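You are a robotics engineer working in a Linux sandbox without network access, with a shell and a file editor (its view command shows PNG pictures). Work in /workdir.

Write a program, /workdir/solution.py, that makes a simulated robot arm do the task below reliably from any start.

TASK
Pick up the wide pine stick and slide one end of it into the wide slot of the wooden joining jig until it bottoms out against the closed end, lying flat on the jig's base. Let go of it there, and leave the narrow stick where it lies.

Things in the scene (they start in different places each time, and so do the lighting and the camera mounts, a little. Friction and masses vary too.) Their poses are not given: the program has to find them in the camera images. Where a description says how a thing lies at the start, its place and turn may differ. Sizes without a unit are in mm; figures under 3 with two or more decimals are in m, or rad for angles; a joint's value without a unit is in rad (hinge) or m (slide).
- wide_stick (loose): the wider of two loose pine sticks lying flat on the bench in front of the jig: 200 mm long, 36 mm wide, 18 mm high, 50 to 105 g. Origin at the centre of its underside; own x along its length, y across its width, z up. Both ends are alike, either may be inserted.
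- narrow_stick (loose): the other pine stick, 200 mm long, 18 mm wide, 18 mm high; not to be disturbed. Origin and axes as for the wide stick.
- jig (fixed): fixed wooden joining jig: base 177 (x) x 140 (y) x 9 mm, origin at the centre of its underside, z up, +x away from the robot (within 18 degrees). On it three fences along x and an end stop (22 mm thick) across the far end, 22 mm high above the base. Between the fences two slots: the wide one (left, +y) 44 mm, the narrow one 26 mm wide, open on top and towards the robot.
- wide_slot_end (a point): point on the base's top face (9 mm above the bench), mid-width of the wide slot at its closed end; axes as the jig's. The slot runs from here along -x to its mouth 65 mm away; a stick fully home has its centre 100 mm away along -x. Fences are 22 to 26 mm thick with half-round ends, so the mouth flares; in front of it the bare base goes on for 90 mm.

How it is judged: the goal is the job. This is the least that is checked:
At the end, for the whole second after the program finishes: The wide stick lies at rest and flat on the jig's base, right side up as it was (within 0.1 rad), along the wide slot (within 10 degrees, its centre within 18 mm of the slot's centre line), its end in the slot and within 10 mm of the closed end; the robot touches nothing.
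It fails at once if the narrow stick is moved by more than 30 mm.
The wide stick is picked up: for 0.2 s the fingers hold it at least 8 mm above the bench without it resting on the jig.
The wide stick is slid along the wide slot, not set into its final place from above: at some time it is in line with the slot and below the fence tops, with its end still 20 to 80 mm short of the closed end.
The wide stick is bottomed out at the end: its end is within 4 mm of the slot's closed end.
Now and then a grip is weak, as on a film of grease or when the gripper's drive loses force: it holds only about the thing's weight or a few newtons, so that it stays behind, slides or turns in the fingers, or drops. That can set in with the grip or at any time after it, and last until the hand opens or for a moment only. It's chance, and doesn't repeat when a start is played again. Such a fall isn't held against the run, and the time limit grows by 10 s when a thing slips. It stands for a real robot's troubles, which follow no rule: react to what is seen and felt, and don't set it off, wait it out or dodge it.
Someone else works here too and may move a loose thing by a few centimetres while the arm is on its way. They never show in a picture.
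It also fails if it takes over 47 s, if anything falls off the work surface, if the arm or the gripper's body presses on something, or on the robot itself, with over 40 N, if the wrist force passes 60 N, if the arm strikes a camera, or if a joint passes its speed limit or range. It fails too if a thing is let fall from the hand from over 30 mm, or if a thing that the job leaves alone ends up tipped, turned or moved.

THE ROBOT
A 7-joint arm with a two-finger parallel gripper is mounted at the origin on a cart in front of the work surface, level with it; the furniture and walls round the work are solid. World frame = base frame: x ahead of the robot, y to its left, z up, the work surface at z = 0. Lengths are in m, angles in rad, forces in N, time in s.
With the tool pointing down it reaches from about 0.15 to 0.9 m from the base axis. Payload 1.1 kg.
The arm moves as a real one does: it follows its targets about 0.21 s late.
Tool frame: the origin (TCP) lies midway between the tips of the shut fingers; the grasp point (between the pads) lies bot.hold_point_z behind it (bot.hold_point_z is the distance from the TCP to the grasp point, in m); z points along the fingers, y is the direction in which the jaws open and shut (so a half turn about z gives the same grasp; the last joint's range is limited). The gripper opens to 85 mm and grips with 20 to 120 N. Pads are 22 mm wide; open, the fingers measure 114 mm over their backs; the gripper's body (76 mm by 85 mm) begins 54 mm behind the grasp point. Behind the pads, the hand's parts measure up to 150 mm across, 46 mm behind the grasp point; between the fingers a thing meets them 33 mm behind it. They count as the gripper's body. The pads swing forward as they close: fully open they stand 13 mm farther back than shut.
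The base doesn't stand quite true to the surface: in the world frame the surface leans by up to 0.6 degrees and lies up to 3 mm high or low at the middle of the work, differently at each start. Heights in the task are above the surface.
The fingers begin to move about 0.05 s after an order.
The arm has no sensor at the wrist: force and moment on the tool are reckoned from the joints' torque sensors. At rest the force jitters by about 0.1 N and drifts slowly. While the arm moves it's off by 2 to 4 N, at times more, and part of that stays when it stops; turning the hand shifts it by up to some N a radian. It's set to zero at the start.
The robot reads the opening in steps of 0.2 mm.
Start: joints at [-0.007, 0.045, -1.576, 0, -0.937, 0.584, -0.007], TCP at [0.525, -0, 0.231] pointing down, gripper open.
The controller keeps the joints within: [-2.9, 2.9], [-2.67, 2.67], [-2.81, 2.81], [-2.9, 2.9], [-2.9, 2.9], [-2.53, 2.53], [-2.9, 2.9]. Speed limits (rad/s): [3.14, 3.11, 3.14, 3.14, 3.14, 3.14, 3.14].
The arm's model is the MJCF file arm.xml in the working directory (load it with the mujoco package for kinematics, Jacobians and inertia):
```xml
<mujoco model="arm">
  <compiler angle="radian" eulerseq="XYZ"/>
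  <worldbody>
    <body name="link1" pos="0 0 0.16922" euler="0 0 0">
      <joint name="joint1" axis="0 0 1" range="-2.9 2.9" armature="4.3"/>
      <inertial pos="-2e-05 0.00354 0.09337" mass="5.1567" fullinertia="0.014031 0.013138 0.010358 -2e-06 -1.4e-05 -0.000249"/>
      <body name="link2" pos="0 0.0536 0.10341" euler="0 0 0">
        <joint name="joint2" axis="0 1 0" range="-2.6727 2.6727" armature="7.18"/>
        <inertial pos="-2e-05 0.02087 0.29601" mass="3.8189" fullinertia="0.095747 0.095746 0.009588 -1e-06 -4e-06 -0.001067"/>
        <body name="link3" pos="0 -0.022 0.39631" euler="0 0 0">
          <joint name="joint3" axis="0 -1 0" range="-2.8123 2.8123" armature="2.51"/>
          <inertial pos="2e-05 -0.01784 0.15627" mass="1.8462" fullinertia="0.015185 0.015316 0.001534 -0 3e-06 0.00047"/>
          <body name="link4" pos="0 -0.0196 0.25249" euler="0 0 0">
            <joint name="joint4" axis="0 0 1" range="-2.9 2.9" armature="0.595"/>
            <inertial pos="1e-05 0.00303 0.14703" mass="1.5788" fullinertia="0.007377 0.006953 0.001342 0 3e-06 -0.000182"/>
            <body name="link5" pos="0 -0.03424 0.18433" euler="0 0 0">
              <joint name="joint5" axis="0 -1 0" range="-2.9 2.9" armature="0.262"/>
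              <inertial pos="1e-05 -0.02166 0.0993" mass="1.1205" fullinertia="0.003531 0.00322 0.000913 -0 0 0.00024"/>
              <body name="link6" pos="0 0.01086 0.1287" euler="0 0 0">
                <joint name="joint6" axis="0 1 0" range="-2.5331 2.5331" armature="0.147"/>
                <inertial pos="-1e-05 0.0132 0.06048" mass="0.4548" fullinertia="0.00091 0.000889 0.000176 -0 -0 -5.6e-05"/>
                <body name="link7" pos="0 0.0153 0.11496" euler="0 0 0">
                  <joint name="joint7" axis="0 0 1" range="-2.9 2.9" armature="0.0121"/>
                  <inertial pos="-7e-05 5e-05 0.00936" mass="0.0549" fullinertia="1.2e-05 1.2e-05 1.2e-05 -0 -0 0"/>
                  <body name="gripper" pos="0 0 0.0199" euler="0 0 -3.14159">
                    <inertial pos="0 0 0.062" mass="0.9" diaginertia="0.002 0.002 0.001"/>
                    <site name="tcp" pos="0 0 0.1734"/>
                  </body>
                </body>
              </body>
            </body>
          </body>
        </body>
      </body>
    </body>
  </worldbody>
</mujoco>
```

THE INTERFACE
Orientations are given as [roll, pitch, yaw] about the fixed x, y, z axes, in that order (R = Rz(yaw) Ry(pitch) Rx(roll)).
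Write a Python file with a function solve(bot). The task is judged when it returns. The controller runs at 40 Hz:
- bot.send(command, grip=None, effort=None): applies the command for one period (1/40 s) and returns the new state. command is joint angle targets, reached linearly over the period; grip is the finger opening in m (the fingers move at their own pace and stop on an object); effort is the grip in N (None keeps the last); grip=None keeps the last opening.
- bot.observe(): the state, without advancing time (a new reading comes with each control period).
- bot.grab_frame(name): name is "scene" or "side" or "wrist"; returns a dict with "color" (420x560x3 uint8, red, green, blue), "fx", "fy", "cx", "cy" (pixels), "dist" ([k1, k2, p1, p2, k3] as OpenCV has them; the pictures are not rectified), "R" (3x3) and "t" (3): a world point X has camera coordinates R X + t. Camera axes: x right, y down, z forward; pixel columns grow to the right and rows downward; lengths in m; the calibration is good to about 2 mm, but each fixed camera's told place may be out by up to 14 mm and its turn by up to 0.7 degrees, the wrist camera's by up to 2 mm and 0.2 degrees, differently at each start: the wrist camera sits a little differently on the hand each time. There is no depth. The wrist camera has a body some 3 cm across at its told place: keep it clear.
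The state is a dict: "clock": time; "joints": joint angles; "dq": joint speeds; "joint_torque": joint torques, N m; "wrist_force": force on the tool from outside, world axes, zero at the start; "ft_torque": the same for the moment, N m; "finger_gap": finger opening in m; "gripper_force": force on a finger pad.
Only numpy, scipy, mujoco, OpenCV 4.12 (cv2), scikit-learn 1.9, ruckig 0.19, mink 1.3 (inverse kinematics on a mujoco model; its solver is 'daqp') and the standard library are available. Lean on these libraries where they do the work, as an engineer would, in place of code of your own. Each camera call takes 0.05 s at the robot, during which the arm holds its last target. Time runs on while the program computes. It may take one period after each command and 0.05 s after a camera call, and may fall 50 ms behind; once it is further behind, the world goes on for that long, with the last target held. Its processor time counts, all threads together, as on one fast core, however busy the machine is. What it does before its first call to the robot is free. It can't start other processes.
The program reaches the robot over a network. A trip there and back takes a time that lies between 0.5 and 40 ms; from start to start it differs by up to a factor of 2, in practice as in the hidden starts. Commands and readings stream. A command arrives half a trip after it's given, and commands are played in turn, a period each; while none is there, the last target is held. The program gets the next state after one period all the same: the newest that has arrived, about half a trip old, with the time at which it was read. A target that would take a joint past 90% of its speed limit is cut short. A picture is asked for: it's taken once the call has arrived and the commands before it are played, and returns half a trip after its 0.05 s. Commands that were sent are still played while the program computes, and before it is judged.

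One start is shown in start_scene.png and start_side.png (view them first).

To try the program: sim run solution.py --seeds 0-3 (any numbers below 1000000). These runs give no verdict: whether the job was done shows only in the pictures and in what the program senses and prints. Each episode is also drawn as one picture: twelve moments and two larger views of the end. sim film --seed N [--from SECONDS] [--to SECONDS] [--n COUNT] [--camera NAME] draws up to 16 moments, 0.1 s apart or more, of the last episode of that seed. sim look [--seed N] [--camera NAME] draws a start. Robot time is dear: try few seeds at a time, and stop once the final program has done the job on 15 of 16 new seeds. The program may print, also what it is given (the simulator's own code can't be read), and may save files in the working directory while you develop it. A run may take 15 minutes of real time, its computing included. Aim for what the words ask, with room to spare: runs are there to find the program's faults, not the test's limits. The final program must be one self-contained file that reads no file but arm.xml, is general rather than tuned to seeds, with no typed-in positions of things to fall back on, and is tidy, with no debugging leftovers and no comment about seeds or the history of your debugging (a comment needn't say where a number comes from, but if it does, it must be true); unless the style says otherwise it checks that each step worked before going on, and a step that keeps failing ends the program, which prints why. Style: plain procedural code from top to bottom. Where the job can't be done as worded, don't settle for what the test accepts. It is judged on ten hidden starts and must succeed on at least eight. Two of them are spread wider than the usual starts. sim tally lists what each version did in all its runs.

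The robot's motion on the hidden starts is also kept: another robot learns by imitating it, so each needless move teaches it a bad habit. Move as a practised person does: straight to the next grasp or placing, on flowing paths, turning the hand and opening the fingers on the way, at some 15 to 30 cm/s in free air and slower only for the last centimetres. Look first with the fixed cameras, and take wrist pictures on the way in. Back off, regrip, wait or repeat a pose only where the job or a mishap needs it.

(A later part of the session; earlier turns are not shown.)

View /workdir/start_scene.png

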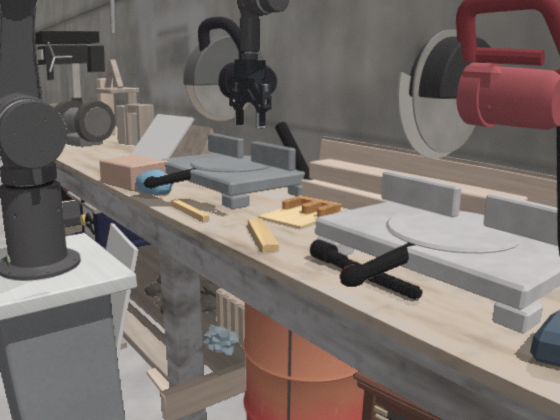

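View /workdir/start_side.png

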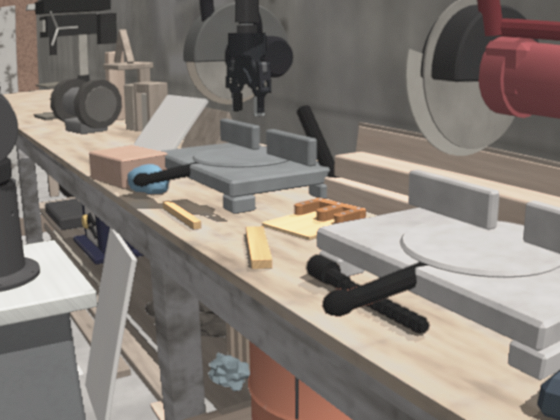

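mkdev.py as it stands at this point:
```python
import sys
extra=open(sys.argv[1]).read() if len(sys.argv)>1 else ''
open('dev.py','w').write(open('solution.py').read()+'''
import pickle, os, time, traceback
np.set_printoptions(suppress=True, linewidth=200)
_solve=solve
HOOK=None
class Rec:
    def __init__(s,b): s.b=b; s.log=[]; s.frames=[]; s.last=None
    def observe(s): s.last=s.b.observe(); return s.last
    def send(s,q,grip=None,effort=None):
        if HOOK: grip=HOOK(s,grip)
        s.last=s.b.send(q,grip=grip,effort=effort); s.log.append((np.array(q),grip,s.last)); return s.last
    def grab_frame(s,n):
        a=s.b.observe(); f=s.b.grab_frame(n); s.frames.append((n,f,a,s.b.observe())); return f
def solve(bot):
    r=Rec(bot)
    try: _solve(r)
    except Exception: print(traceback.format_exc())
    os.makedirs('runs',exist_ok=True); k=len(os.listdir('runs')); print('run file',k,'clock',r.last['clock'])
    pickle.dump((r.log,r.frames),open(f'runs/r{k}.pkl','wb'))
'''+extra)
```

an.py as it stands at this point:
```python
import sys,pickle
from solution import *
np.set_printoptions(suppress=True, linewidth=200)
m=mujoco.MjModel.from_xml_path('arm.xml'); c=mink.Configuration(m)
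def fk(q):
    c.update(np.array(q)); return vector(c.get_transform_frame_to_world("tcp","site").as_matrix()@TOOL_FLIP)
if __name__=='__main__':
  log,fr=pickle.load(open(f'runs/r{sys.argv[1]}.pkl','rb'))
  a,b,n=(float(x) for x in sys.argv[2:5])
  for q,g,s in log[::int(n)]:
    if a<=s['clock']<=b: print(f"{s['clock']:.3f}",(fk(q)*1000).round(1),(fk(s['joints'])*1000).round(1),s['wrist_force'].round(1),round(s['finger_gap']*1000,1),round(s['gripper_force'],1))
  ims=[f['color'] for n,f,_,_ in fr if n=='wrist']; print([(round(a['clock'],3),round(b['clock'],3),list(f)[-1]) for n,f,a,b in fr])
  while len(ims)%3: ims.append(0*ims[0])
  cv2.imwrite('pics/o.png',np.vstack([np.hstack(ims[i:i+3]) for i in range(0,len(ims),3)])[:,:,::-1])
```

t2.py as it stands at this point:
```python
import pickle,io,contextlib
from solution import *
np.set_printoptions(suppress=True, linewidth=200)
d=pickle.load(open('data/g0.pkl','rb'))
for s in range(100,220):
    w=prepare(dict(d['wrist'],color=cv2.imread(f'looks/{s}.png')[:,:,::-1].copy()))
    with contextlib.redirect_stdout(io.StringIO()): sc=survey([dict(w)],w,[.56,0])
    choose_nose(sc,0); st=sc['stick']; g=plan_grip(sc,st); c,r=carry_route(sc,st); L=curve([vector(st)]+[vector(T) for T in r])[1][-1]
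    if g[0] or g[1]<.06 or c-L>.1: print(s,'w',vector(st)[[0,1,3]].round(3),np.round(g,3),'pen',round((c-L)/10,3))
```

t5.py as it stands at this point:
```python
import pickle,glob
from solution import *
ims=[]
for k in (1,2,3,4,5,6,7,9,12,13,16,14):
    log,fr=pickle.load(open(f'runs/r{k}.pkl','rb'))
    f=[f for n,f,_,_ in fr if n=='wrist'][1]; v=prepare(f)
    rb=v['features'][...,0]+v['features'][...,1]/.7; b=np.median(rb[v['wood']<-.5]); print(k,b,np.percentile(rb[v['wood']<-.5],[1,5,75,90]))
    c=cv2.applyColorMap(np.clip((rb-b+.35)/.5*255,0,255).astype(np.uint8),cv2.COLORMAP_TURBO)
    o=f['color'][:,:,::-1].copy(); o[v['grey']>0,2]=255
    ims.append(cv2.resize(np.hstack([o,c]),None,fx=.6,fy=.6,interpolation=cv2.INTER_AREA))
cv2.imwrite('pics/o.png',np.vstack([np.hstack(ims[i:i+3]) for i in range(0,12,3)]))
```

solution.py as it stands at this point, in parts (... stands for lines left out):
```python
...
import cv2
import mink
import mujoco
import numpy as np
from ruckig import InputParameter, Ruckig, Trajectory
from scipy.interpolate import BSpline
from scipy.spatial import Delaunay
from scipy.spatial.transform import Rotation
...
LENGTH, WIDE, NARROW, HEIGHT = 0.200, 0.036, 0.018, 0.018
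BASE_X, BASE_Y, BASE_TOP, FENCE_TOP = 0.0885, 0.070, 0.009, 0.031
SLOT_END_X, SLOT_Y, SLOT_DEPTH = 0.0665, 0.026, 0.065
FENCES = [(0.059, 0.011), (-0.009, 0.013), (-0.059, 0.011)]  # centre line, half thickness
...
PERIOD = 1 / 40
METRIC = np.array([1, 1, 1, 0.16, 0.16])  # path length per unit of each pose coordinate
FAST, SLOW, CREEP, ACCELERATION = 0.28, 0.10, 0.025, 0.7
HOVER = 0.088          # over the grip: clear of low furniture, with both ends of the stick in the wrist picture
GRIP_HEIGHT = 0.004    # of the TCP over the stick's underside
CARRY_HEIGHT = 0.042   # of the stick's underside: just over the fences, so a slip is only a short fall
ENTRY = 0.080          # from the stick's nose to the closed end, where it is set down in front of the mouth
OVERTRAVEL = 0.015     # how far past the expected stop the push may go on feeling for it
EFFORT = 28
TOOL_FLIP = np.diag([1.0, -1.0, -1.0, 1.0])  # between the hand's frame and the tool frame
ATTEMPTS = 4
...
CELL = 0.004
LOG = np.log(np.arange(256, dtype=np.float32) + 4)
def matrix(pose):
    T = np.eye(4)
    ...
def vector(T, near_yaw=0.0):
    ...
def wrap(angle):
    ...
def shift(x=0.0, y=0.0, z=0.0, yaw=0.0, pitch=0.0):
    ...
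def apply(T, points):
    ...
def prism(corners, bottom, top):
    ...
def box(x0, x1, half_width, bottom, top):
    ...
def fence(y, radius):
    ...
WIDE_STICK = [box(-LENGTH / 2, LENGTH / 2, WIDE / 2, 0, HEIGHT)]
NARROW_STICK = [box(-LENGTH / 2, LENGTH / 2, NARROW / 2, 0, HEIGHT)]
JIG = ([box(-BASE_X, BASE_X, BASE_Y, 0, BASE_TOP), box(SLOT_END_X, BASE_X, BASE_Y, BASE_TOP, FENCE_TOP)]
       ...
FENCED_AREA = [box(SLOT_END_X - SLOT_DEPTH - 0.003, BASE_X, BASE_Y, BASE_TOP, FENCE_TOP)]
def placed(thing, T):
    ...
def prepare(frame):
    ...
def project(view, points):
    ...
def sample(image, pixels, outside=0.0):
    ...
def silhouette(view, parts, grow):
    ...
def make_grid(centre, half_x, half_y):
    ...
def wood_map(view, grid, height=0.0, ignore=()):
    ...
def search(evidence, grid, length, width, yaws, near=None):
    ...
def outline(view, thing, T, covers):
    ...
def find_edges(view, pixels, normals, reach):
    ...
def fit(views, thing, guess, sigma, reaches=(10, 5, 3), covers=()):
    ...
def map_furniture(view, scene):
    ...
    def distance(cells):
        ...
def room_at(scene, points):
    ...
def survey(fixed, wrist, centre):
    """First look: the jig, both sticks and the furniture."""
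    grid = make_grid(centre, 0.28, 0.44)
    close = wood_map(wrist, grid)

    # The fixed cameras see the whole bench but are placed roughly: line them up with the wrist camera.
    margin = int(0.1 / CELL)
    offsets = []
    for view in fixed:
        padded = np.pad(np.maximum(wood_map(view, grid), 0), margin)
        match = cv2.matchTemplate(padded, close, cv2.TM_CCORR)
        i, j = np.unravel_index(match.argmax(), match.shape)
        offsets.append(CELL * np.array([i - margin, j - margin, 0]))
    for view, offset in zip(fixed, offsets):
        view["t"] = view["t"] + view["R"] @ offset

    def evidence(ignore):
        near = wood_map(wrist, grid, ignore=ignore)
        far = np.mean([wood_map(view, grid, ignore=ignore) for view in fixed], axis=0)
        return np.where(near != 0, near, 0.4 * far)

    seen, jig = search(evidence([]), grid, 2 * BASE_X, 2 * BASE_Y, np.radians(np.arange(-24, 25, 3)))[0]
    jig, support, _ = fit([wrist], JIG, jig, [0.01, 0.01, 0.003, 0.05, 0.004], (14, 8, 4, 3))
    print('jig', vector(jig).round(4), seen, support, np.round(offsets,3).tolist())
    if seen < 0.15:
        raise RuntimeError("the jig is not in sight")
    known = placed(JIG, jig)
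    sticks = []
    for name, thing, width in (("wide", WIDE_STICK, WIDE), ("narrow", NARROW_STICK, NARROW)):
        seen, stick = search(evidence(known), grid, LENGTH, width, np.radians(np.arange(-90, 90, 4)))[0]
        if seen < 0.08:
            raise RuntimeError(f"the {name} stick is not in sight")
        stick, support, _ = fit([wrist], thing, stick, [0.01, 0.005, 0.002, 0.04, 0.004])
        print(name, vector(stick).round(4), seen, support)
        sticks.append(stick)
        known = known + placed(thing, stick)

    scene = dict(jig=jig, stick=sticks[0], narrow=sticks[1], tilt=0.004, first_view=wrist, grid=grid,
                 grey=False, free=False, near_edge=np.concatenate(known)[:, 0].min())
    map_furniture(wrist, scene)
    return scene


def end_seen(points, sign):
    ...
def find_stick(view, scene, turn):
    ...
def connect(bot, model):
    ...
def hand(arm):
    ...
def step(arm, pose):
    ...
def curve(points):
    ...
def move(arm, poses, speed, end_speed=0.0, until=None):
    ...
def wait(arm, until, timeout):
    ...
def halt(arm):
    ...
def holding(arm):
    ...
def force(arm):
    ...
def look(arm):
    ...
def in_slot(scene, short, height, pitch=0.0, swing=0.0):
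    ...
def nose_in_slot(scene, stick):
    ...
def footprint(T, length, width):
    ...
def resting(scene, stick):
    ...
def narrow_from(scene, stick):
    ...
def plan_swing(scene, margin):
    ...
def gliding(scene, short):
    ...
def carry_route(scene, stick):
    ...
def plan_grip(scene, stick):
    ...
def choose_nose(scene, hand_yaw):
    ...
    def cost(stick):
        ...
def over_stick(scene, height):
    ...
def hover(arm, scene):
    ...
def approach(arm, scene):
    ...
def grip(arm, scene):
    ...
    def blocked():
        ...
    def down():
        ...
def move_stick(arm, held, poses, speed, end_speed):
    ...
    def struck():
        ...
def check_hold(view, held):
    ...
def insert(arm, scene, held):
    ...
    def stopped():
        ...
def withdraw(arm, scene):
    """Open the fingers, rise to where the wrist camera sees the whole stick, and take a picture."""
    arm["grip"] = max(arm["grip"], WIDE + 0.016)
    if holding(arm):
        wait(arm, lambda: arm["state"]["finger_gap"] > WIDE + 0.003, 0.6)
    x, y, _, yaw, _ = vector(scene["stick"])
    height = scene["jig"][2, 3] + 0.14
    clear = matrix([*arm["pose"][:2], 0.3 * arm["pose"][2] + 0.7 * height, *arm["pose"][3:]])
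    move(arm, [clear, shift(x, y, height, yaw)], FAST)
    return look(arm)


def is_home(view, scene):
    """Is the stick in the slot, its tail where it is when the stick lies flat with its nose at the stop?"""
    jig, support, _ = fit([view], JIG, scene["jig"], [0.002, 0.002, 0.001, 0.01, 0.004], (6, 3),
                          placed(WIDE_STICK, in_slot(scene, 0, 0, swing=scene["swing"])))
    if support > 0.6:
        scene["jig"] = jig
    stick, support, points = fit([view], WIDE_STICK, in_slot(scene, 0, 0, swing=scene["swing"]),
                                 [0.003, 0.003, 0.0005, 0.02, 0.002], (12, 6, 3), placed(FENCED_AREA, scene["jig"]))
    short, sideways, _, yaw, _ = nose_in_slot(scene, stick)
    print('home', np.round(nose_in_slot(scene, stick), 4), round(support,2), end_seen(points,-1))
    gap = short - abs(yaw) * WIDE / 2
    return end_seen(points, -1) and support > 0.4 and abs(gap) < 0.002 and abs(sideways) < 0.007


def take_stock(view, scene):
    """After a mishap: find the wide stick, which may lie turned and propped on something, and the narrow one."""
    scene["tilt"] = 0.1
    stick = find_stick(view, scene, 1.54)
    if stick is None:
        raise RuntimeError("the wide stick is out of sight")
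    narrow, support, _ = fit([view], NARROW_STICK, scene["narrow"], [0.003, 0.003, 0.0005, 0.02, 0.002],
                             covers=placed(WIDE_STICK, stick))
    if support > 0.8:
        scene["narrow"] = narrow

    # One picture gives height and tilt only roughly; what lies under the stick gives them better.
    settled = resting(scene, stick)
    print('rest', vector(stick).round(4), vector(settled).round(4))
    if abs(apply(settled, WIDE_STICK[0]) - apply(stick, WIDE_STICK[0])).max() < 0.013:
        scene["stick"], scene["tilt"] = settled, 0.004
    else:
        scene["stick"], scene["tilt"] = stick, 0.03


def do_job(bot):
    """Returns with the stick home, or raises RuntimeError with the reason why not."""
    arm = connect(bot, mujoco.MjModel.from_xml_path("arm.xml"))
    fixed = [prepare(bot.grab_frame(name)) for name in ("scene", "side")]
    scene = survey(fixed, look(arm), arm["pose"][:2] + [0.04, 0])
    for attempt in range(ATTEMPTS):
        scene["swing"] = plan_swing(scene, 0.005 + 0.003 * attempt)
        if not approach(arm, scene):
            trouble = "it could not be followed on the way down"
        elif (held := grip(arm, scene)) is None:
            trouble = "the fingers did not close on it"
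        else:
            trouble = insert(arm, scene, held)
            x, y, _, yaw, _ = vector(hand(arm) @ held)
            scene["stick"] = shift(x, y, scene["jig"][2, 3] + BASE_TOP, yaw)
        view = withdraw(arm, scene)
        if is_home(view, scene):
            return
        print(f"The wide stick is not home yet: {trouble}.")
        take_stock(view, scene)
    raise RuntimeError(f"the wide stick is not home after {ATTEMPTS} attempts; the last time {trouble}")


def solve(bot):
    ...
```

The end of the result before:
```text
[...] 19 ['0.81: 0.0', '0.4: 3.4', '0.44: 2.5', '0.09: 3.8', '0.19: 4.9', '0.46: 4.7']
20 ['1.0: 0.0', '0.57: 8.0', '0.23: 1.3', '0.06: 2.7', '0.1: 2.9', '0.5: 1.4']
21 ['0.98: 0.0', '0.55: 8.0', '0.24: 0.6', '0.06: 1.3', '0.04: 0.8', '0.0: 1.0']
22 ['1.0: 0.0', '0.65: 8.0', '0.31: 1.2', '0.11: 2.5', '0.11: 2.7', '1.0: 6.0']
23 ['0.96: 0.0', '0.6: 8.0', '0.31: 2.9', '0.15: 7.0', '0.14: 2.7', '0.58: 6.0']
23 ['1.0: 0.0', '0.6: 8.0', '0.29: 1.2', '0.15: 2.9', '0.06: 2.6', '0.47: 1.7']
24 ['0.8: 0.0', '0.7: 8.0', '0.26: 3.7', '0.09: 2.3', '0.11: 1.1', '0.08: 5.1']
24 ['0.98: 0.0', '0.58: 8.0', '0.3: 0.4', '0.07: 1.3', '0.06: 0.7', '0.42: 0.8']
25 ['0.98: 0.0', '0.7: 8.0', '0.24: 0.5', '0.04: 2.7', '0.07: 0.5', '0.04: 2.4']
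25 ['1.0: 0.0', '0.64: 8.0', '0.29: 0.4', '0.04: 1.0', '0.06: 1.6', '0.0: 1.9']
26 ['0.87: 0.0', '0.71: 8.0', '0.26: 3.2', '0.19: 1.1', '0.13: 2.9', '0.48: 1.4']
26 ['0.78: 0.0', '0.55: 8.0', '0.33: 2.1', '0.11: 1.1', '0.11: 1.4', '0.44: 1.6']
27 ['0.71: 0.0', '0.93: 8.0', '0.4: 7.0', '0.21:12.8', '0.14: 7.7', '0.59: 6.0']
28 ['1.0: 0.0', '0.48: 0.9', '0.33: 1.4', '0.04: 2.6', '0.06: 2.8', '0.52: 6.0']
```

```bash
cd /workdir; cat > t7.py <<'E'
import pickle,io,contextlib
from solution import *
np.set_printoptions(suppress=True, linewidth=200)
def run(d,sl=None):
    c=d['wrist']['color'].copy()
    if sl: c[sl]=10
    with contextlib.redirect_stdout(io.StringIO()): s=survey([prepare(d[n]) for n in('scene','side')],prepare(dict(d['wrist'],color=c)),[.565,0])
    return np.array([vector(s[k])[[0,1,3]] for k in('jig','stick','narrow')])
for k in range(12):
    d=pickle.load(open(f'data/g{k}.pkl','rb')); a=run(d); out=[]
    for sl in (np.s_[160:,:280],np.s_[160:,280:],np.s_[:110,:]):
        try:
            e=run(d,sl)-a; e[:,2]=(e[:,2]+np.pi/2)%np.pi-np.pi/2
            out.append(' '.join('%3.0f/%4.2f'%(1000*np.hypot(*r[:2]),abs(r[2])) for r in e))
        except RuntimeError as x: out.append(str(x))
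    print(k,' | '.join(out))
E
python t7.py
inj(){ cat > hook.py <<E
def HOOK(r,grip):
    w=[f for f in r.frames if f[0]=='wrist']
    if len(w)>=$1 and $2<=r.last['clock']-w[$1-1][3]['clock']<$2+$3: return 0.046
    return grip
E
python mkdev.py hook.py; sim run dev.py --seeds $4 2>&1 | grep -v "^    \(wide\|jig\|narrow\|room\|find\|moved\) "; }
echo MID; inj 4 0.85 0.3 148,203; echo GLIDE; inj 5 0.9 0.25 8,109
```

```text
0   0/0.00   2/0.00  17/0.06 |   0/0.00   1/0.02   0/0.00 |   0/0.00   0/0.00   0/0.00
1   0/0.00   0/0.00  33/0.02 |   0/0.00  12/0.01   4/0.00 |  23/0.49   0/0.00   0/0.00
2   0/0.00   0/0.00 385/0.17 |   0/0.00   0/0.00   0/0.00 |   0/0.00   0/0.00   0/0.00
3   0/0.00   0/0.00  12/0.03 |   0/0.00   7/0.00   0/0.00 |   0/0.00   0/0.00   0/0.00
4 the narrow stick is not in sight |   0/0.00   0/0.00  14/0.05 |   0/0.00   0/0.00   0/0.00
5   0/0.00   0/0.00   8/0.02 |   0/0.00   1/0.00   0/0.00 |  17/0.45   0/0.00   0/0.00
6   0/0.00   4/0.04   0/0.00 |   0/0.00   0/0.00  14/0.04 |   0/0.00   0/0.00   0/0.00
7   0/0.00   0/0.00  21/0.00 |   0/0.00   0/0.00   0/0.00 |  53/0.58   1/0.00   0/0.00
8   0/0.00  16/0.05   0/0.00 |   0/0.00   0/0.00   9/0.02 |   0/0.00   0/0.00   0/0.00
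9   0/0.00   3/0.02   0/0.00 |   0/0.00   2/0.00   6/0.06 |   0/0.00   0/0.00   0/0.00
10   0/0.00   0/0.00  43/0.02 |   0/0.00   0/0.00   2/0.00 | the jig is not in sight
11   0/0.00   1/0.00   0/0.00 |   0/0.00   1/0.00  16/0.05 |   0/0.00   0/0.00   0/0.00
MID
seed 148: ran (15.65 s, 0.79 s of it while the program computed)
  peaks (forces smoothed over 0.04 s; joint_speed as a share of its limit): {'wrist_N': 10.35, 'joint_speed': 0.16}
  printed:
    gripped 1.0 [-0.0006 -0.0003 -0.0047 -0.0003  0.0016]
    home [-0.0003 -0.0001 -0.     -0.0001 -0.    ] 0.03 False
    The wide stick is not home yet: it was lost or met something on the way to the jig.
    rest [ 0.5316  0.0092  0.0084  0.1299 -0.0627] [ 0.5316  0.0092  0.0094  0.1299 -0.0749]
    gripped 0.96 [-0.0005 -0.0003 -0.0047 -0.0006  0.0008]
    home [ 0.     -0.0002  0.      0.0001  0.    ] 0.0 False
    The wide stick is not home yet: it was lost or met something on the way to the jig.
    rest [ 0.5301  0.0115  0.0084  0.1247 -0.0633] [ 0.5301  0.0115  0.0091  0.1247 -0.0749]
    gripped 0.98 [-0.0004 -0.0003 -0.0047 -0.      0.0009]
    hold0 1.0
    jig2 [0.638  0.0183 0.001  0.1065 0.0009] 0.9946236559139785
    hit 13.15 [-0.     -0.      0.001   0.      0.0007] [-5.8 -1.2 -0.1]
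    home [ 0.0005  0.0007 -0.      0.0015 -0.    ] 1.0 True
    The wide stick is home.
    run file 30 clock 14.25
seed 203: ran (13.27 s, 0.77 s of it while the program computed)
  peaks (forces smoothed over 0.04 s; joint_speed as a share of its limit): {'wrist_N': 15.44, 'joint_speed': 0.5}; upsets: ['wide_stick was moved 23 mm at 1.8 s']
  printed:
    gripped 0.98 [ 0.0001 -0.0008 -0.0043  0.0002 -0.001 ]
    home [-0. -0.  0.  0.  0.] 0.0 False
    The wide stick is not home yet: it was lost or met something on the way to the jig.
    rest [ 0.4595  0.0221  0.0127 -0.9948 -0.1274] [ 0.4595  0.0221  0.0139 -0.9948 -0.1244]
    gripped 0.85 [ 0.0198 -0.0009 -0.0043  0.0036  0.0002]
    hold0 1.0
    jig2 [ 0.6412 -0.1334  0.0003 -0.1557 -0.0017] 1.0
    hit 10.7833 [ 0.001  -0.0004 -0.0003 -0.0005  0.0038] [-5.8 -0.5  1.2]
    home [ 0.      0.0007 -0.      0.0031 -0.    ] 1.0 True
    The wide stick is home.
    run file 29 clock 11.8833
seed 148 drawn, picture: /workdir/pics/film_44_148.png
seed 203 drawn, picture: /workdir/pics/film_44_203.png
2 run
GLIDE
seed 8: ran (13.38 s, 0.74 s of it while the program computed)
  peaks (forces smoothed over 0.04 s; joint_speed as a share of its limit): {'wrist_N': 14.45, 'joint_speed': 0.45}; upsets: ['wide_stick was moved 16 mm at 1.8 s']
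  printed:
    gripped 1.0 [-0.0001  0.0002 -0.0044 -0.0003  0.0005]
    hold0 0.66
    jig2 [ 0.5677 -0.0079  0.0001  0.1769 -0.0013] 1.0
    home [ 0.     -0.0001 -0.      0.0034 -0.    ] 0.84 False
    The wide stick is not home yet: it was lost or jammed in the slot.
    rest [0.502  0.0063 0.0082 0.1794 0.0095] [ 0.502   0.0063  0.0101  0.1794 -0.    ]
    gripped 0.8 [-0.0005  0.0003 -0.0046 -0.0005  0.0014]
    hit 10.8833 [-0.0035  0.0004 -0.0008  0.0001  0.0078] [-5.4 -3.4  2. ]
    home [ 0.0002  0.0006 -0.     -0.0013 -0.    ] 1.0 True
    The wide stick is home.
    run file 32 clock 11.9833
seed 109: ran (8.9 s, 0.53 s of it while the program computed)
  peaks (forces smoothed over 0.04 s; joint_speed as a share of its limit): {'wrist_N': 11.05, 'joint_speed': 0.51}
  printed:
    gripped 1.0 [ 0.0005 -0.0023 -0.0045 -0.0028 -0.0021]
    hold0 1.0
    jig2 [ 0.63   -0.0368  0.0031 -0.0984 -0.0005] 1.0
    hit 6.5583 [0.021  0.     0.0022 0.0001 0.0699] [0.8 0.4 0.5]
    home [-0.0019  0.0005  0.      0.0042  0.    ] 0.96 True
    The wide stick is home.
    run file 31 clock 7.5083
seed 8 drawn, picture: /workdir/pics/film_46_8.png
seed 109 drawn, picture: /workdir/pics/film_46_109.png
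2 run
```

```bash
cd /workdir; python an.py 31 6.2 7.0 2 | cut -c1-140;  python -c "
import cv2;i=cv2.imread('pics/o.png');cv2.imwrite('pics/o.png',cv2.resize(i[420:,560:],None,fx=1.5,fy=1.5))"
```

View /workdir/pics/o.png

```text
6.208 [567.   -2.2  26.  -95.5  76.4] [543.9  -0.   27.  -93.8  86.2] [-2.6 -1.7 -3.1] 35.2 28.6
6.258 [571.9  -2.6  25.8 -95.5  74.3] [548.9  -0.5  26.8 -94.1  84.2] [-3.6 -2.9 -0.1] 35.2 28.6
6.308 [576.9  -3.1  25.6 -95.5  72.4] [554.1  -1.   26.7 -94.4  81.8] [-3.3 -0.7 -0.7] 35.2 28.6
6.358 [581.7  -3.6  25.4 -95.5  70.5] [559.2  -1.5  26.6 -94.7  79.5] [-2.4 -1.9 -2.2] 35.2 28.6
6.408 [585.7  -4.   25.3 -95.5  69. ] [564.2  -2.   26.4 -94.9  77.4] [-2.7 -0.7 -2.3] 35.2 28.6
6.458 [588.   -4.2  25.2 -95.5  68.1] [569.2  -2.4  26.1 -95.1  75.4] [-2.1  0.5 -0.6] 35.2 28.6
6.508 [589.4  -4.4  25.1 -95.5  67.6] [574.1  -2.9  25.9 -95.3  73.4] [-3.2 -1.2 -0. ] 35.2 28.6
6.558 [590.7  -4.5  25.1 -95.5  67.2] [578.5  -3.3  25.7 -95.4  71.6] [-2.4 -0.7  0.5] 41.3 0.0
6.608 [578.5  -3.3  25.7 -95.4  71.6] [582.3  -3.6  25.5 -95.5  70. ] [-2.6 -0.2  2. ] 45.7 0.0
6.658 [578.5  -3.3  26.2 -95.4  71.6] [585.   -3.9  25.3 -95.6  68.8] [-2.5 -1.8  1.7] 45.9 0.0
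6.708 [578.5  -3.3  28.1 -95.4  71.5] [585.4  -3.9  25.2 -95.7  68.6] [-3.7 -2.1  1.6] 45.9 0.0
6.758 [578.5  -3.3  31.7 -95.4  71.5] [585.1  -3.9  25.2 -95.7  68.8] [-2.2 -2.7  1.6] 45.9 0.0
6.808 [578.5  -3.3  37.1 -95.4  71.2] [584.   -3.9  25.3 -95.7  69.4] [-1.5 -2.   0.7] 51.3 0.0
6.858 [578.6  -3.3  44.1 -95.4  70.6] [582.4  -3.9  26.1 -95.7  70.6] [-0.4 -2.2  0.4] 52.0 0.0
6.908 [578.6  -3.4  52.9 -95.5  69.4] [581.2  -3.8  28.1 -95.7  70.8] [-0.6 -1.3 -0.3] 52.0 0.0
6.958 [578.6  -3.4  63.3 -95.6  67.2] [580.4  -3.8  31.4 -95.6  70.6] [-0.1  0.  -0.2] 52.0 0.0
[(0.0, 0.067, 't'), (0.067, 0.142, 't'), (0.142, 0.217, 't'), (2.275, 2.358, 't'), (2.858, 2.942, 't'), (3.767, 3.85, 't'), (5.45, 5.533, 't
```

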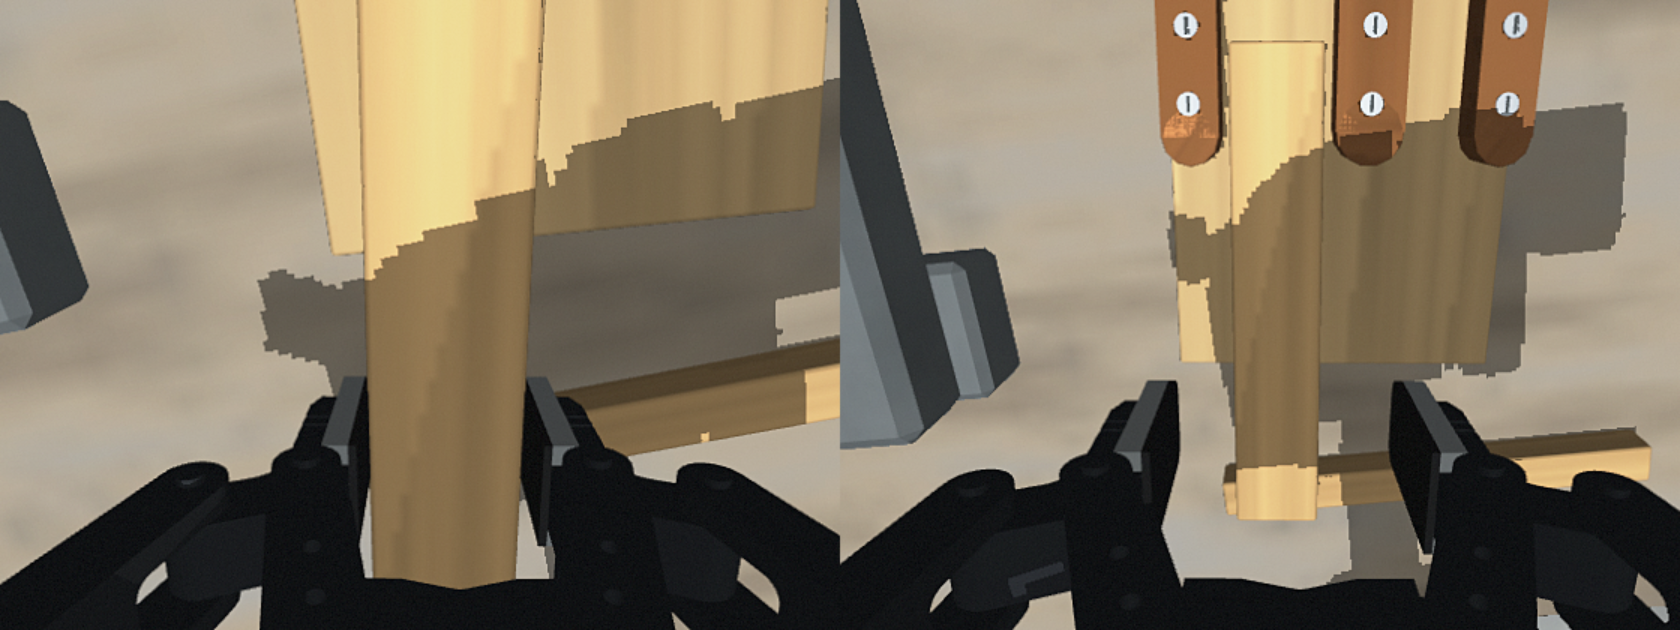

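```bash
cd /workdir; cat > t8.py <<'E'
import pickle,glob,io,contextlib
from an import *
ims=[]
for k in range(33):
    log,fr=pickle.load(open(f'runs/r{k}.pkl','rb'))
    W=[(f,a) for n,f,a,_ in fr if n=='wrist']
    if len(W)<5: continue
    with contextlib.redirect_stdout(io.StringIO()):
        sc=survey([prepare(f) for n,f,_,_ in fr[:2]],prepare(W[0][0]),[.565,0]); sw=plan_swing(sc,.005) if k!=8 else 0
    for i,(f,a) in enumerate(W[1:],1):
        p=fk(a['joints'])
        if not(p[2]>.11 and a['finger_gap']<.06 and i>3): continue
        v=prepare(f); jig,su,_=fit([v],JIG,sc['jig'],[0.002, 0.002, 0.002, 0.01, 0.004],(6,3),placed(WIDE_STICK,in_slot(sc,0,0,swing=sw)))
        s2=dict(sc,jig=jig); T=in_slot(s2,abs(sw)*WIDE/2,0,swing=sw)
        P=np.linspace([LENGTH/2,-.014,HEIGHT],[LENGTH/2,.014,HEIGHT],9); px=project(v,apply(T,P)); n=project(v,apply(T,P+[.001,0,0]))-px; n/=np.linalg.norm(n,axis=1,keepdims=True)
        o,s=find_edges(v,px,n,7); c=px[4]
        print(k,i,'last' if i==len(W)-1 else '    ',round(su,2),'row',c[1].round(),'med',np.median(o).round(1),np.median(s).round(2),o.round(1))
        if 10<c[1]<300 and 50<c[0]<500:
            im=cv2.resize(cv2.getRectSubPix(f['color'],(110,40),(float(c[0])+15,float(c[1]))),None,fx=3,fy=3,interpolation=0); cv2.putText(im,f'{k} {i}',(5,110),0,.6,(0,0,255),2); im[59,::8]=(0,255,0); ims.append(im)
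while len(ims)%5: ims.append(0*ims[0])
cv2.imwrite('pics/o.png',np.vstack([np.hstack(ims[i:i+5]) for i in range(0,len(ims),5)])[:,:,::-1])
E
python t8.py
```

View /workdir/pics/o.png

```text
0 5 last 0.96 row 29.0 med -0.4 0.12 [-0.4 -0.8 -0.3 -0.7 -0.4 -0.8 -0.5 -0.3 -0.4]
1 5 last 1.0 row 28.0 med -0.8 0.18 [-0.6 -0.4 -0.2 -0.8 -0.8 -0.9 -0.9 -0.9 -0.9]
2 5 last 1.0 row 26.0 med -0.7 0.16 [-0.8 -0.8 -0.9 -0.6 -0.7 -0.3 -0.7 -0.6 -0.7]
3 5 last 1.0 row 42.0 med -0.3 0.2 [-0.3 -0.3 -0.3 -0.2 -0.3 -0.3 -0.2 -0.3 -0.3]
5 5 last 1.0 row 40.0 med -0.6 0.16 [-0.4 -0.7 -0.8 -0.6 -0.4 -0.6 -0.5 -0.6 -0.5]
6 4      0.97 row 12.0 med -7.0 0.0 [-7. -7. -7. -7. -7. -7. -7. -7. -7.]
6 8      0.97 row 11.0 med -7.0 0.0 [-7. -7. -7. -7. -7. -7. -7. -7. -7.]
6 12      0.97 row 11.0 med -7.0 0.0 [-7. -7. -7. -7. -7. -7. -7. -7. -7.]
6 16 last 0.93 row 11.0 med -7.0 0.0 [-7. -7. -7. -7. -7. -7. -7. -7. -7.]
7 4      1.0 row 322.0 med -7.0 0.0 [-7. -7. -7. -7. -7. -7. -7. -7. -7.]
8 5      0.98 row 38.0 med -0.3 0.15 [ 0.1 -0.2 -0.3 -0.3 -0.9 -0.8 -0.8  0.7 -1. ]
8 9      0.97 row 13.0 med -1.0 0.17 [ 0.  -0.7 -0.7 -0.7 -1.  -1.1 -1.2 -1.8 -2. ]
8 13      0.97 row 14.0 med -1.0 0.16 [-0.  -0.6 -0.8 -0.7 -1.3 -1.  -1.3 -2.1 -2.2]
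8 18 last 0.97 row 27.0 med -0.8 0.13 [-0.2 -0.8 -0.8 -1.  -1.4 -1.5 -1.6  1.2  1.1]
9 5 last 0.97 row 29.0 med -0.9 0.12 [-0.9 -1.1 -1.2 -0.8 -0.8 -0.9 -0.9  1.7  1.3]
10 5 last 1.0 row 32.0 med -1.1 0.21 [-0.8 -0.8 -1.  -1.1 -1.1 -1.2 -1.1 -0.9 -1.1]
12 5 last 1.0 row 30.0 med -0.9 0.21 [-0.9 -1.1 -0.8 -1.  -0.8 -0.9 -0.8 -0.7 -1. ]
13 5 last 1.0 row 29.0 med -0.5 0.22 [ 1.9  1.4  1.  -0.1 -0.5 -0.5 -0.8 -0.7 -0.8]
14 5 last 1.0 row 30.0 med -0.4 0.17 [-0.6 -0.3 -0.1 -0.2 -0.5 -0.4 -0.4 -0.4 -0.4]
15 5 last 1.0 row 30.0 med -0.8 0.17 [-0.8 -0.9 -0.8 -0.9 -0.8 -0.9 -0.8 -0.9 -0.8]
16 4      0.0 row -343.0 med -7.0 0.0 [-7. -7. -7. -7. -7. -7. -7. -7. -7.]
16 9 last 0.97 row 29.0 med 0.1 0.16 [-0.1  0.1  0.3 -0.1 -0.1  0.1  0.8  1.4  1.9]
17 5 last 1.0 row 30.0 med -0.9 0.24 [-0.7 -1.1 -0.8 -0.4 -0.7 -0.9 -0.9 -0.9 -1.1]
19 5 last 1.0 row 12.0 med -1.4 0.25 [-1.3 -1.4 -1.3 -1.4 -1.3 -1.6 -1.6 -1.5 -1.6]
20 5 last 1.0 row 30.0 med -0.4 0.2 [-0.1 -0.6 -0.4 -0.5 -0.3 -0.4 -0.5 -0.4 -0.4]
21 5 last 0.98 row 31.0 med -0.5 0.15 [-0.7 -0.5 -0.5 -0.3 -0.5 -0.6 -0.4 -0.4 -0.3]
22 4      0.96 row -94.0 med -7.0 0.0 [-7. -7. -7. -7. -7. -7. -7. -7. -7.]
22 9 last 1.0 row 15.0 med -0.6 0.19 [-0.5 -0.6 -0.4 -0.5 -0.7 -0.6 -0.7 -0.6 -0.5]
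23 5      1.0 row -165.0 med -7.0 0.0 [-7. -7. -7. -7. -7. -7. -7. -7. -7.]
23 10 last 1.0 row 29.0 med -1.0 0.21 [-0.8 -1.  -1.1 -1.1 -0.9 -0.8 -1.  -1.  -1.1]
24 5      1.0 row -150.0 med -7.0 0.0 [-7. -7. -7. -7. -7. -7. -7. -7. -7.]
24 9      1.0 row -149.0 med -7.0 0.0 [-7. -7. -7. -7. -7. -7. -7. -7. -7.]
24 14 last 1.0 row 30.0 med -0.4 0.17 [-0.4 -0.3 -0.5 -0.6 -0.4 -0.4 -0.5 -0.2 -0.6]
25 5      1.0 row -144.0 med -7.0 0.0 [-7. -7. -7. -7. -7. -7. -7. -7. -7.]
25 10 last 1.0 row 30.0 med -0.8 0.18 [-0.8 -0.7 -0.9 -0.9 -0.9 -0.8 -0.5 -0.7 -0.9]
26 5      1.0 row -146.0 med -7.0 0.0 [-7. -7. -7. -7. -7. -7. -7. -7. -7.]
26 10 last 1.0 row 29.0 med -0.6 0.21 [-0.6 -0.9 -0.5 -0.6 -0.5 -0.7 -0.6 -0.7 -0.9]
27 5      1.0 row -19.0 med -7.0 0.0 [-7. -7. -7. -7. -7. -7. -7. -7. -7.]
27 6      1.0 row -116.0 med -7.0 0.0 [-7. -7. -7. -7. -7. -7. -7. -7. -7.]
27 9 last 1.0 row 24.0 med -0.8 0.24 [-0.8 -0.8 -0.9 -0.8 -0.9 -0.9 -0.6 -0.3 -0.6]
28 4      1.0 row -239.0 med -7.0 0.0 [-7. -7. -7. -7. -7. -7. -7. -7. -7.]
28 9 last 1.0 row 29.0 med -0.6 0.17 [-0.5 -0.5 -0.8 -0.6 -0.4 -0.5 -0.7 -0.6 -0.9]
29 4      0.0 row -317.0 med -7.0 0.0 [-7. -7. -7. -7. -7. -7. -7. -7. -7.]
29 9 last 1.0 row 21.0 med -0.7 0.13 [-0.5 -0.9 -0.7 -0.6 -0.7 -0.6 -0.4 -0.8 -0.9]
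30 4      0.94 row -115.0 med -7.0 0.0 [-7. -7. -7. -7. -7. -7. -7. -7. -7.]
30 8      0.94 row -129.0 med -7.0 0.0 [-7. -7. -7. -7. -7. -7. -7. -7. -7.]
30 13 last 0.99 row 30.0 med -0.3 0.15 [ 0.2 -0.3 -0.4 -0.4 -0.2 -0.1 -0.4  0.2 -0.3]
31 5 last 1.0 row -13.0 med -7.0 0.0 [-7. -7. -7. -7. -7. -7. -7. -7. -7.]
32 5      1.0 row -16.0 med -7.0 0.0 [-7. -7. -7. -7. -7. -7. -7. -7. -7.]
32 9 last 1.0 row 37.0 med -1.2 0.22 [-1.2 -1.2 -1.3 -1.2 -1.3 -1.1 -1.  -0.6 -0.9]
```

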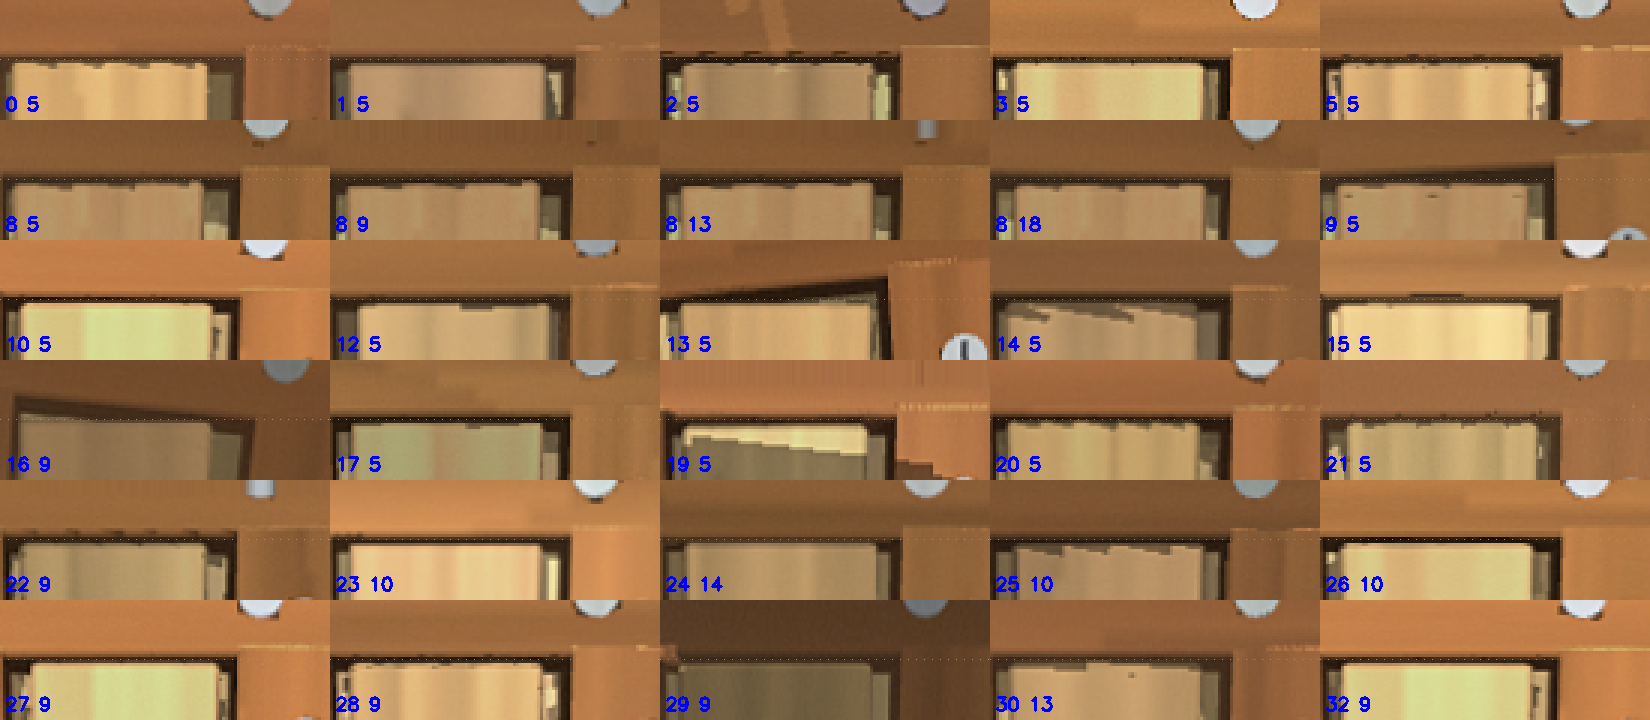

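```bash
cd /workdir; python - <<'E'
s=open('solution.py').read()
def rep(a,b):
    global s
    assert s.count(a)==1,a
    s=s.replace(a,b)
def between(a,b,new):
    global s
    i=s.index(a); j=s.index(b,i) if b else len(s)
    s=s[:i]+new+s[j:]
between("def is_home","def take_stock",'''def nose_offset(view, stick, side):
    """How many pixels beyond one side of this stick's nose the pine gives way to the redder, darker stop."""
    corner = np.linspace([LENGTH / 2, side * 0.008, HEIGHT], [LENGTH / 2, side * 0.014, HEIGHT], 5)
    pixels = project(view, apply(stick, corner))
    ahead = project(view, apply(stick, corner + [0.001, 0, 0])) - pixels
    steps = np.arange(-8, 6, 0.25)
    lines = pixels[:, None] + steps[:, None] * (ahead / np.linalg.norm(ahead, axis=1, keepdims=True))[:, None]
    if sample(np.ones_like(view["wood"]), lines).min() < 0.99:
        return -np.inf
    profile = sample(view["features"], lines).mean(0) @ [0.5, 1, -2]
    return steps[4:-4][(profile[8:] - profile[:-8]).argmax()]


def is_home(view, scene):
    """Does the stick lie flat in the slot with its nose against the stop?"""
    swing = scene["swing"]
    jig, support, _ = fit([view], JIG, scene["jig"], [0.002, 0.002, 0.002, 0.01, 0.004], (6, 3),
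                          placed(WIDE_STICK, in_slot(scene, 0, 0, swing=swing)))
    if support < 0.6:
        return False
    scene["jig"] = jig
    home = in_slot(scene, abs(swing) * WIDE / 2, 0, swing=swing)

    # A nose at the stop hides most of the stop's inner face; otherwise the pine ends some 4 pixels sooner.
    bottomed = nose_offset(view, home, 1 if swing < 0 else -1) > -2.4

    # A tail propped on something looks too far back.
    stick, support, points = fit([view], WIDE_STICK, home, [0.003, 0.003, 0.0005, 0.02, 0.002], (12, 6, 3),
                                 placed(FENCED_AREA, jig) + placed(NARROW_STICK, scene["narrow"]))
    short, _, _, yaw, _ = nose_in_slot(scene, stick)
    flat = not end_seen(points, -1) or short - abs(yaw) * WIDE / 2 < 0.0025
    print('home', nose_offset(view, home, 1 if swing < 0 else -1), np.round(nose_in_slot(scene, stick), 4), round(support,2), end_seen(points,-1))
    return bottomed and flat and support > 0.4


''')
rep("""            x, y, _, yaw, _ = vector(hand(arm) @ held)
""","""            stick = hand(arm) @ held
            slid = np.clip(-nose_in_slot(scene, stick)[0], 0, OVERTRAVEL)  # it cannot have passed the stop
            x, y, _, yaw, _ = vector(stick @ shift(-slid))
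""")
rep("""    move(arm, [clear, shift(x, y, height, yaw)], FAST)
""","""    move(arm, [clear, shift(x, y, height, yaw)], FAST)
    wait(arm, lambda: np.linalg.norm(hand(arm)[:2, 3] - [x, y]) < 0.004, 0.3)
""")
between("    seen, jig = search(","    known = ","""    candidates = search(evidence([]), grid, 2 * BASE_X, 2 * BASE_Y, np.radians(np.arange(-27, 28, 3)))
    for seen, guess in candidates:
        jig, support, _ = fit([wrist], JIG, guess, [0.01, 0.01, 0.003, 0.05, 0.004], (14, 8, 4, 3))
        if seen > 0.1 and support > 0.85:
            break
    else:
        raise RuntimeError("the jig is not in sight")
    print('jig', vector(jig).round(4), seen, support)
""")
rep("if seen < 0.08:","if seen < 0.05:")
open('solution.py','w').write(s)
E
cat > t8.py <<'E'
import pickle,glob,io,contextlib
from an import *
for k in range(33):
    log,fr=pickle.load(open(f'runs/r{k}.pkl','rb'))
    W=[(f,a) for n,f,a,_ in fr if n=='wrist']
    if len(W)<5: continue
    with contextlib.redirect_stdout(io.StringIO()):
        sc=survey([prepare(f) for n,f,_,_ in fr[:2]],prepare(W[0][0]),[.565,0]); sc['swing']=plan_swing(sc,.005) if k!=8 else 0
    v=prepare(W[-1][0]); print(k,end=' '); r=is_home(v,sc); print('      ',r,'empty slot:',nose_offset(v,in_slot(sc,0,0)@shift(y=-.05),-1))
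E
python t8.py | paste - - | cut -c1-150; sed -i 's/np.s_\[160:,:280\],np.s_\[160:,280:\],np.s_\[:110,:\]/np.s_[:50,:],np.s_[:80,:],np.s_[:110,:]/' t7.py; python t7.py;  python t2.py | wc -l
```

```text
0 home -0.25 [ 0.0006  0.0019 -0.      0.0001 -0.    ] 1.0 True	       True empty slot: -4.0
1 home -1.0 [ 0.0005  0.0003 -0.      0.0044 -0.    ] 1.0 True	       True empty slot: -3.5
2 home -0.5 [ 0.0002  0.0002 -0.      0.0008 -0.    ] 1.0 True	       True empty slot: -4.5
3 home -0.5 [ 0.0002  0.0013 -0.      0.0063 -0.    ] 0.84 True	       True empty slot: -3.0
4 home -inf [ 0.0079  0.0007 -0.      0.0006 -0.    ] 0.06 False	       False empty slot: -inf
5 home -0.75 [ 0.0003  0.0007 -0.      0.0022 -0.    ] 1.0 True	       True empty slot: -2.5
6 home -inf [ 0.      0.0001 -0.      0.0001  0.    ] 0.0 False	       False empty slot: -inf
7 home -inf [ 0.0001 -0.0006  0.      0.0047  0.    ] 0.1 False	       False empty slot: -inf
8 home -0.75 [ 0.0053 -0.0003  0.0001  0.0174  0.0002] 1.0 True	       False empty slot: -3.75
9 home -1.25 [ 0.0009  0.0001 -0.     -0.0445 -0.    ] 1.0 True	       True empty slot: -3.75
10 home -0.25 [ 0.0002  0.0007 -0.      0.0052 -0.    ] 0.99 True	       True empty slot: -3.25
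12 home -1.0 [ 0.0004 -0.0008 -0.     -0.001  -0.    ] 1.0 True	       True empty slot: -3.25
13 home -0.75 [ 0.0015 -0.0015 -0.     -0.0926 -0.    ] 0.99 True	       True empty slot: -4.0
14 home -0.25 [ 0.0004  0.0013 -0.     -0.0001 -0.    ] 1.0 True	       True empty slot: -3.75
15 home -1.25 [-0.0001  0.0009 -0.     -0.     -0.    ] 0.93 True	       True empty slot: -2.75
16 home 0.0 [ 0.0018  0.0031 -0.      0.0883 -0.    ] 0.94 False	       True empty slot: -4.0
17 home -0.75 [ 0.0005  0.0001 -0.     -0.0013 -0.    ] 0.95 True	       True empty slot: -3.5
19 home -1.0 [ 0.0008  0.0007 -0.      0.0042  0.    ] 1.0 True	       True empty slot: -4.75
20 home -0.75 [ 0.0002  0.0012 -0.     -0.0006 -0.    ] 1.0 True	       True empty slot: -3.5
21 home -0.5 [ 0.0005 -0.0005 -0.     -0.0043 -0.    ] 0.95 True	       True empty slot: -3.5
22 home -0.5 [ 0.0001  0.0011 -0.      0.0016 -0.    ] 1.0 True	       True empty slot: -4.0
23 home -1.0 [ 0.0003  0.0007 -0.      0.0007 -0.    ] 1.0 True	       True empty slot: -3.75
24 home -0.25 [ 0.0002 -0.0003 -0.      0.0006 -0.    ] 0.97 True	       True empty slot: -3.75
25 home -1.25 [-0.0003  0.0005 -0.      0.0035 -0.    ] 1.0 True	       True empty slot: -3.0
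26 home -0.5 [ 0.0004  0.0013  0.      0.0067 -0.    ] 0.8 True	       True empty slot: -3.25
27 home -0.5 [ 0.0001 -0.0008 -0.     -0.0011 -0.    ] 0.99 True	       True empty slot: -3.5
28 home -0.5 [ 0.0003  0.0006 -0.      0.0016 -0.    ] 1.0 True	       True empty slot: -3.25
29 home -1.0 [-0.0001  0.0007 -0.      0.0032 -0.    ] 1.0 True	       True empty slot: -3.75
30 home -1.0 [ 0.0005  0.0007 -0.      0.0015 -0.    ] 1.0 True	       True empty slot: -3.5
31 home -inf [0.     0.0004 0.0001 0.0038 0.0001] 1.0 False	       False empty slot: -inf
32 home -1.25 [ 0.0002  0.0006 -0.     -0.0012 -0.    ] 1.0 True	       True empty slot: -3.0
0   0/0.00   0/0.00   0/0.00 |   0/0.00   0/0.00   0/0.00 | the jig is not in sight
1   0/0.00   0/0.00   0/0.00 |   0/0.00   0/0.00   0/0.00 | the jig is not in sight
2   0/0.00   0/0.00   0/0.00 |   0/0.00   0/0.00   0/0.00 |   0/0.00   0/0.00   0/0.00
3   0/0.00   0/0.00   0/0.00 |   0/0.00   0/0.00   0/0.00 |   0/0.00   0/0.00   0/0.00
4   0/0.00   0/0.00   0/0.00 |   0/0.00   0/0.00   0/0.00 |   0/0.00   0/0.00   0/0.00
5   0/0.00   0/0.00   0/0.00 |   0/0.00   0/0.00   0/0.00 | the jig is not in sight
6   0/0.00   0/0.00   0/0.00 |   0/0.00   0/0.00   0/0.00 |   0/0.00   0/0.00   0/0.00
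7   0/0.00   1/0.00   0/0.00 |   0/0.00   1/0.00   0/0.00 |   0/0.00   1/0.00   0/0.00
8   0/0.00   0/0.00   0/0.00 |   0/0.00   0/0.00   0/0.00 |   0/0.00   0/0.00   0/0.00
9   0/0.00   0/0.00   0/0.00 |   0/0.00   0/0.00   0/0.00 |   0/0.00   0/0.00   0/0.00
10 the jig is not in sight | the jig is not in sight | the jig is not in sight
11   0/0.00   0/0.00   0/0.00 |   0/0.00   0/0.00   0/0.00 |   0/0.00   0/0.00   0/0.00
14
```

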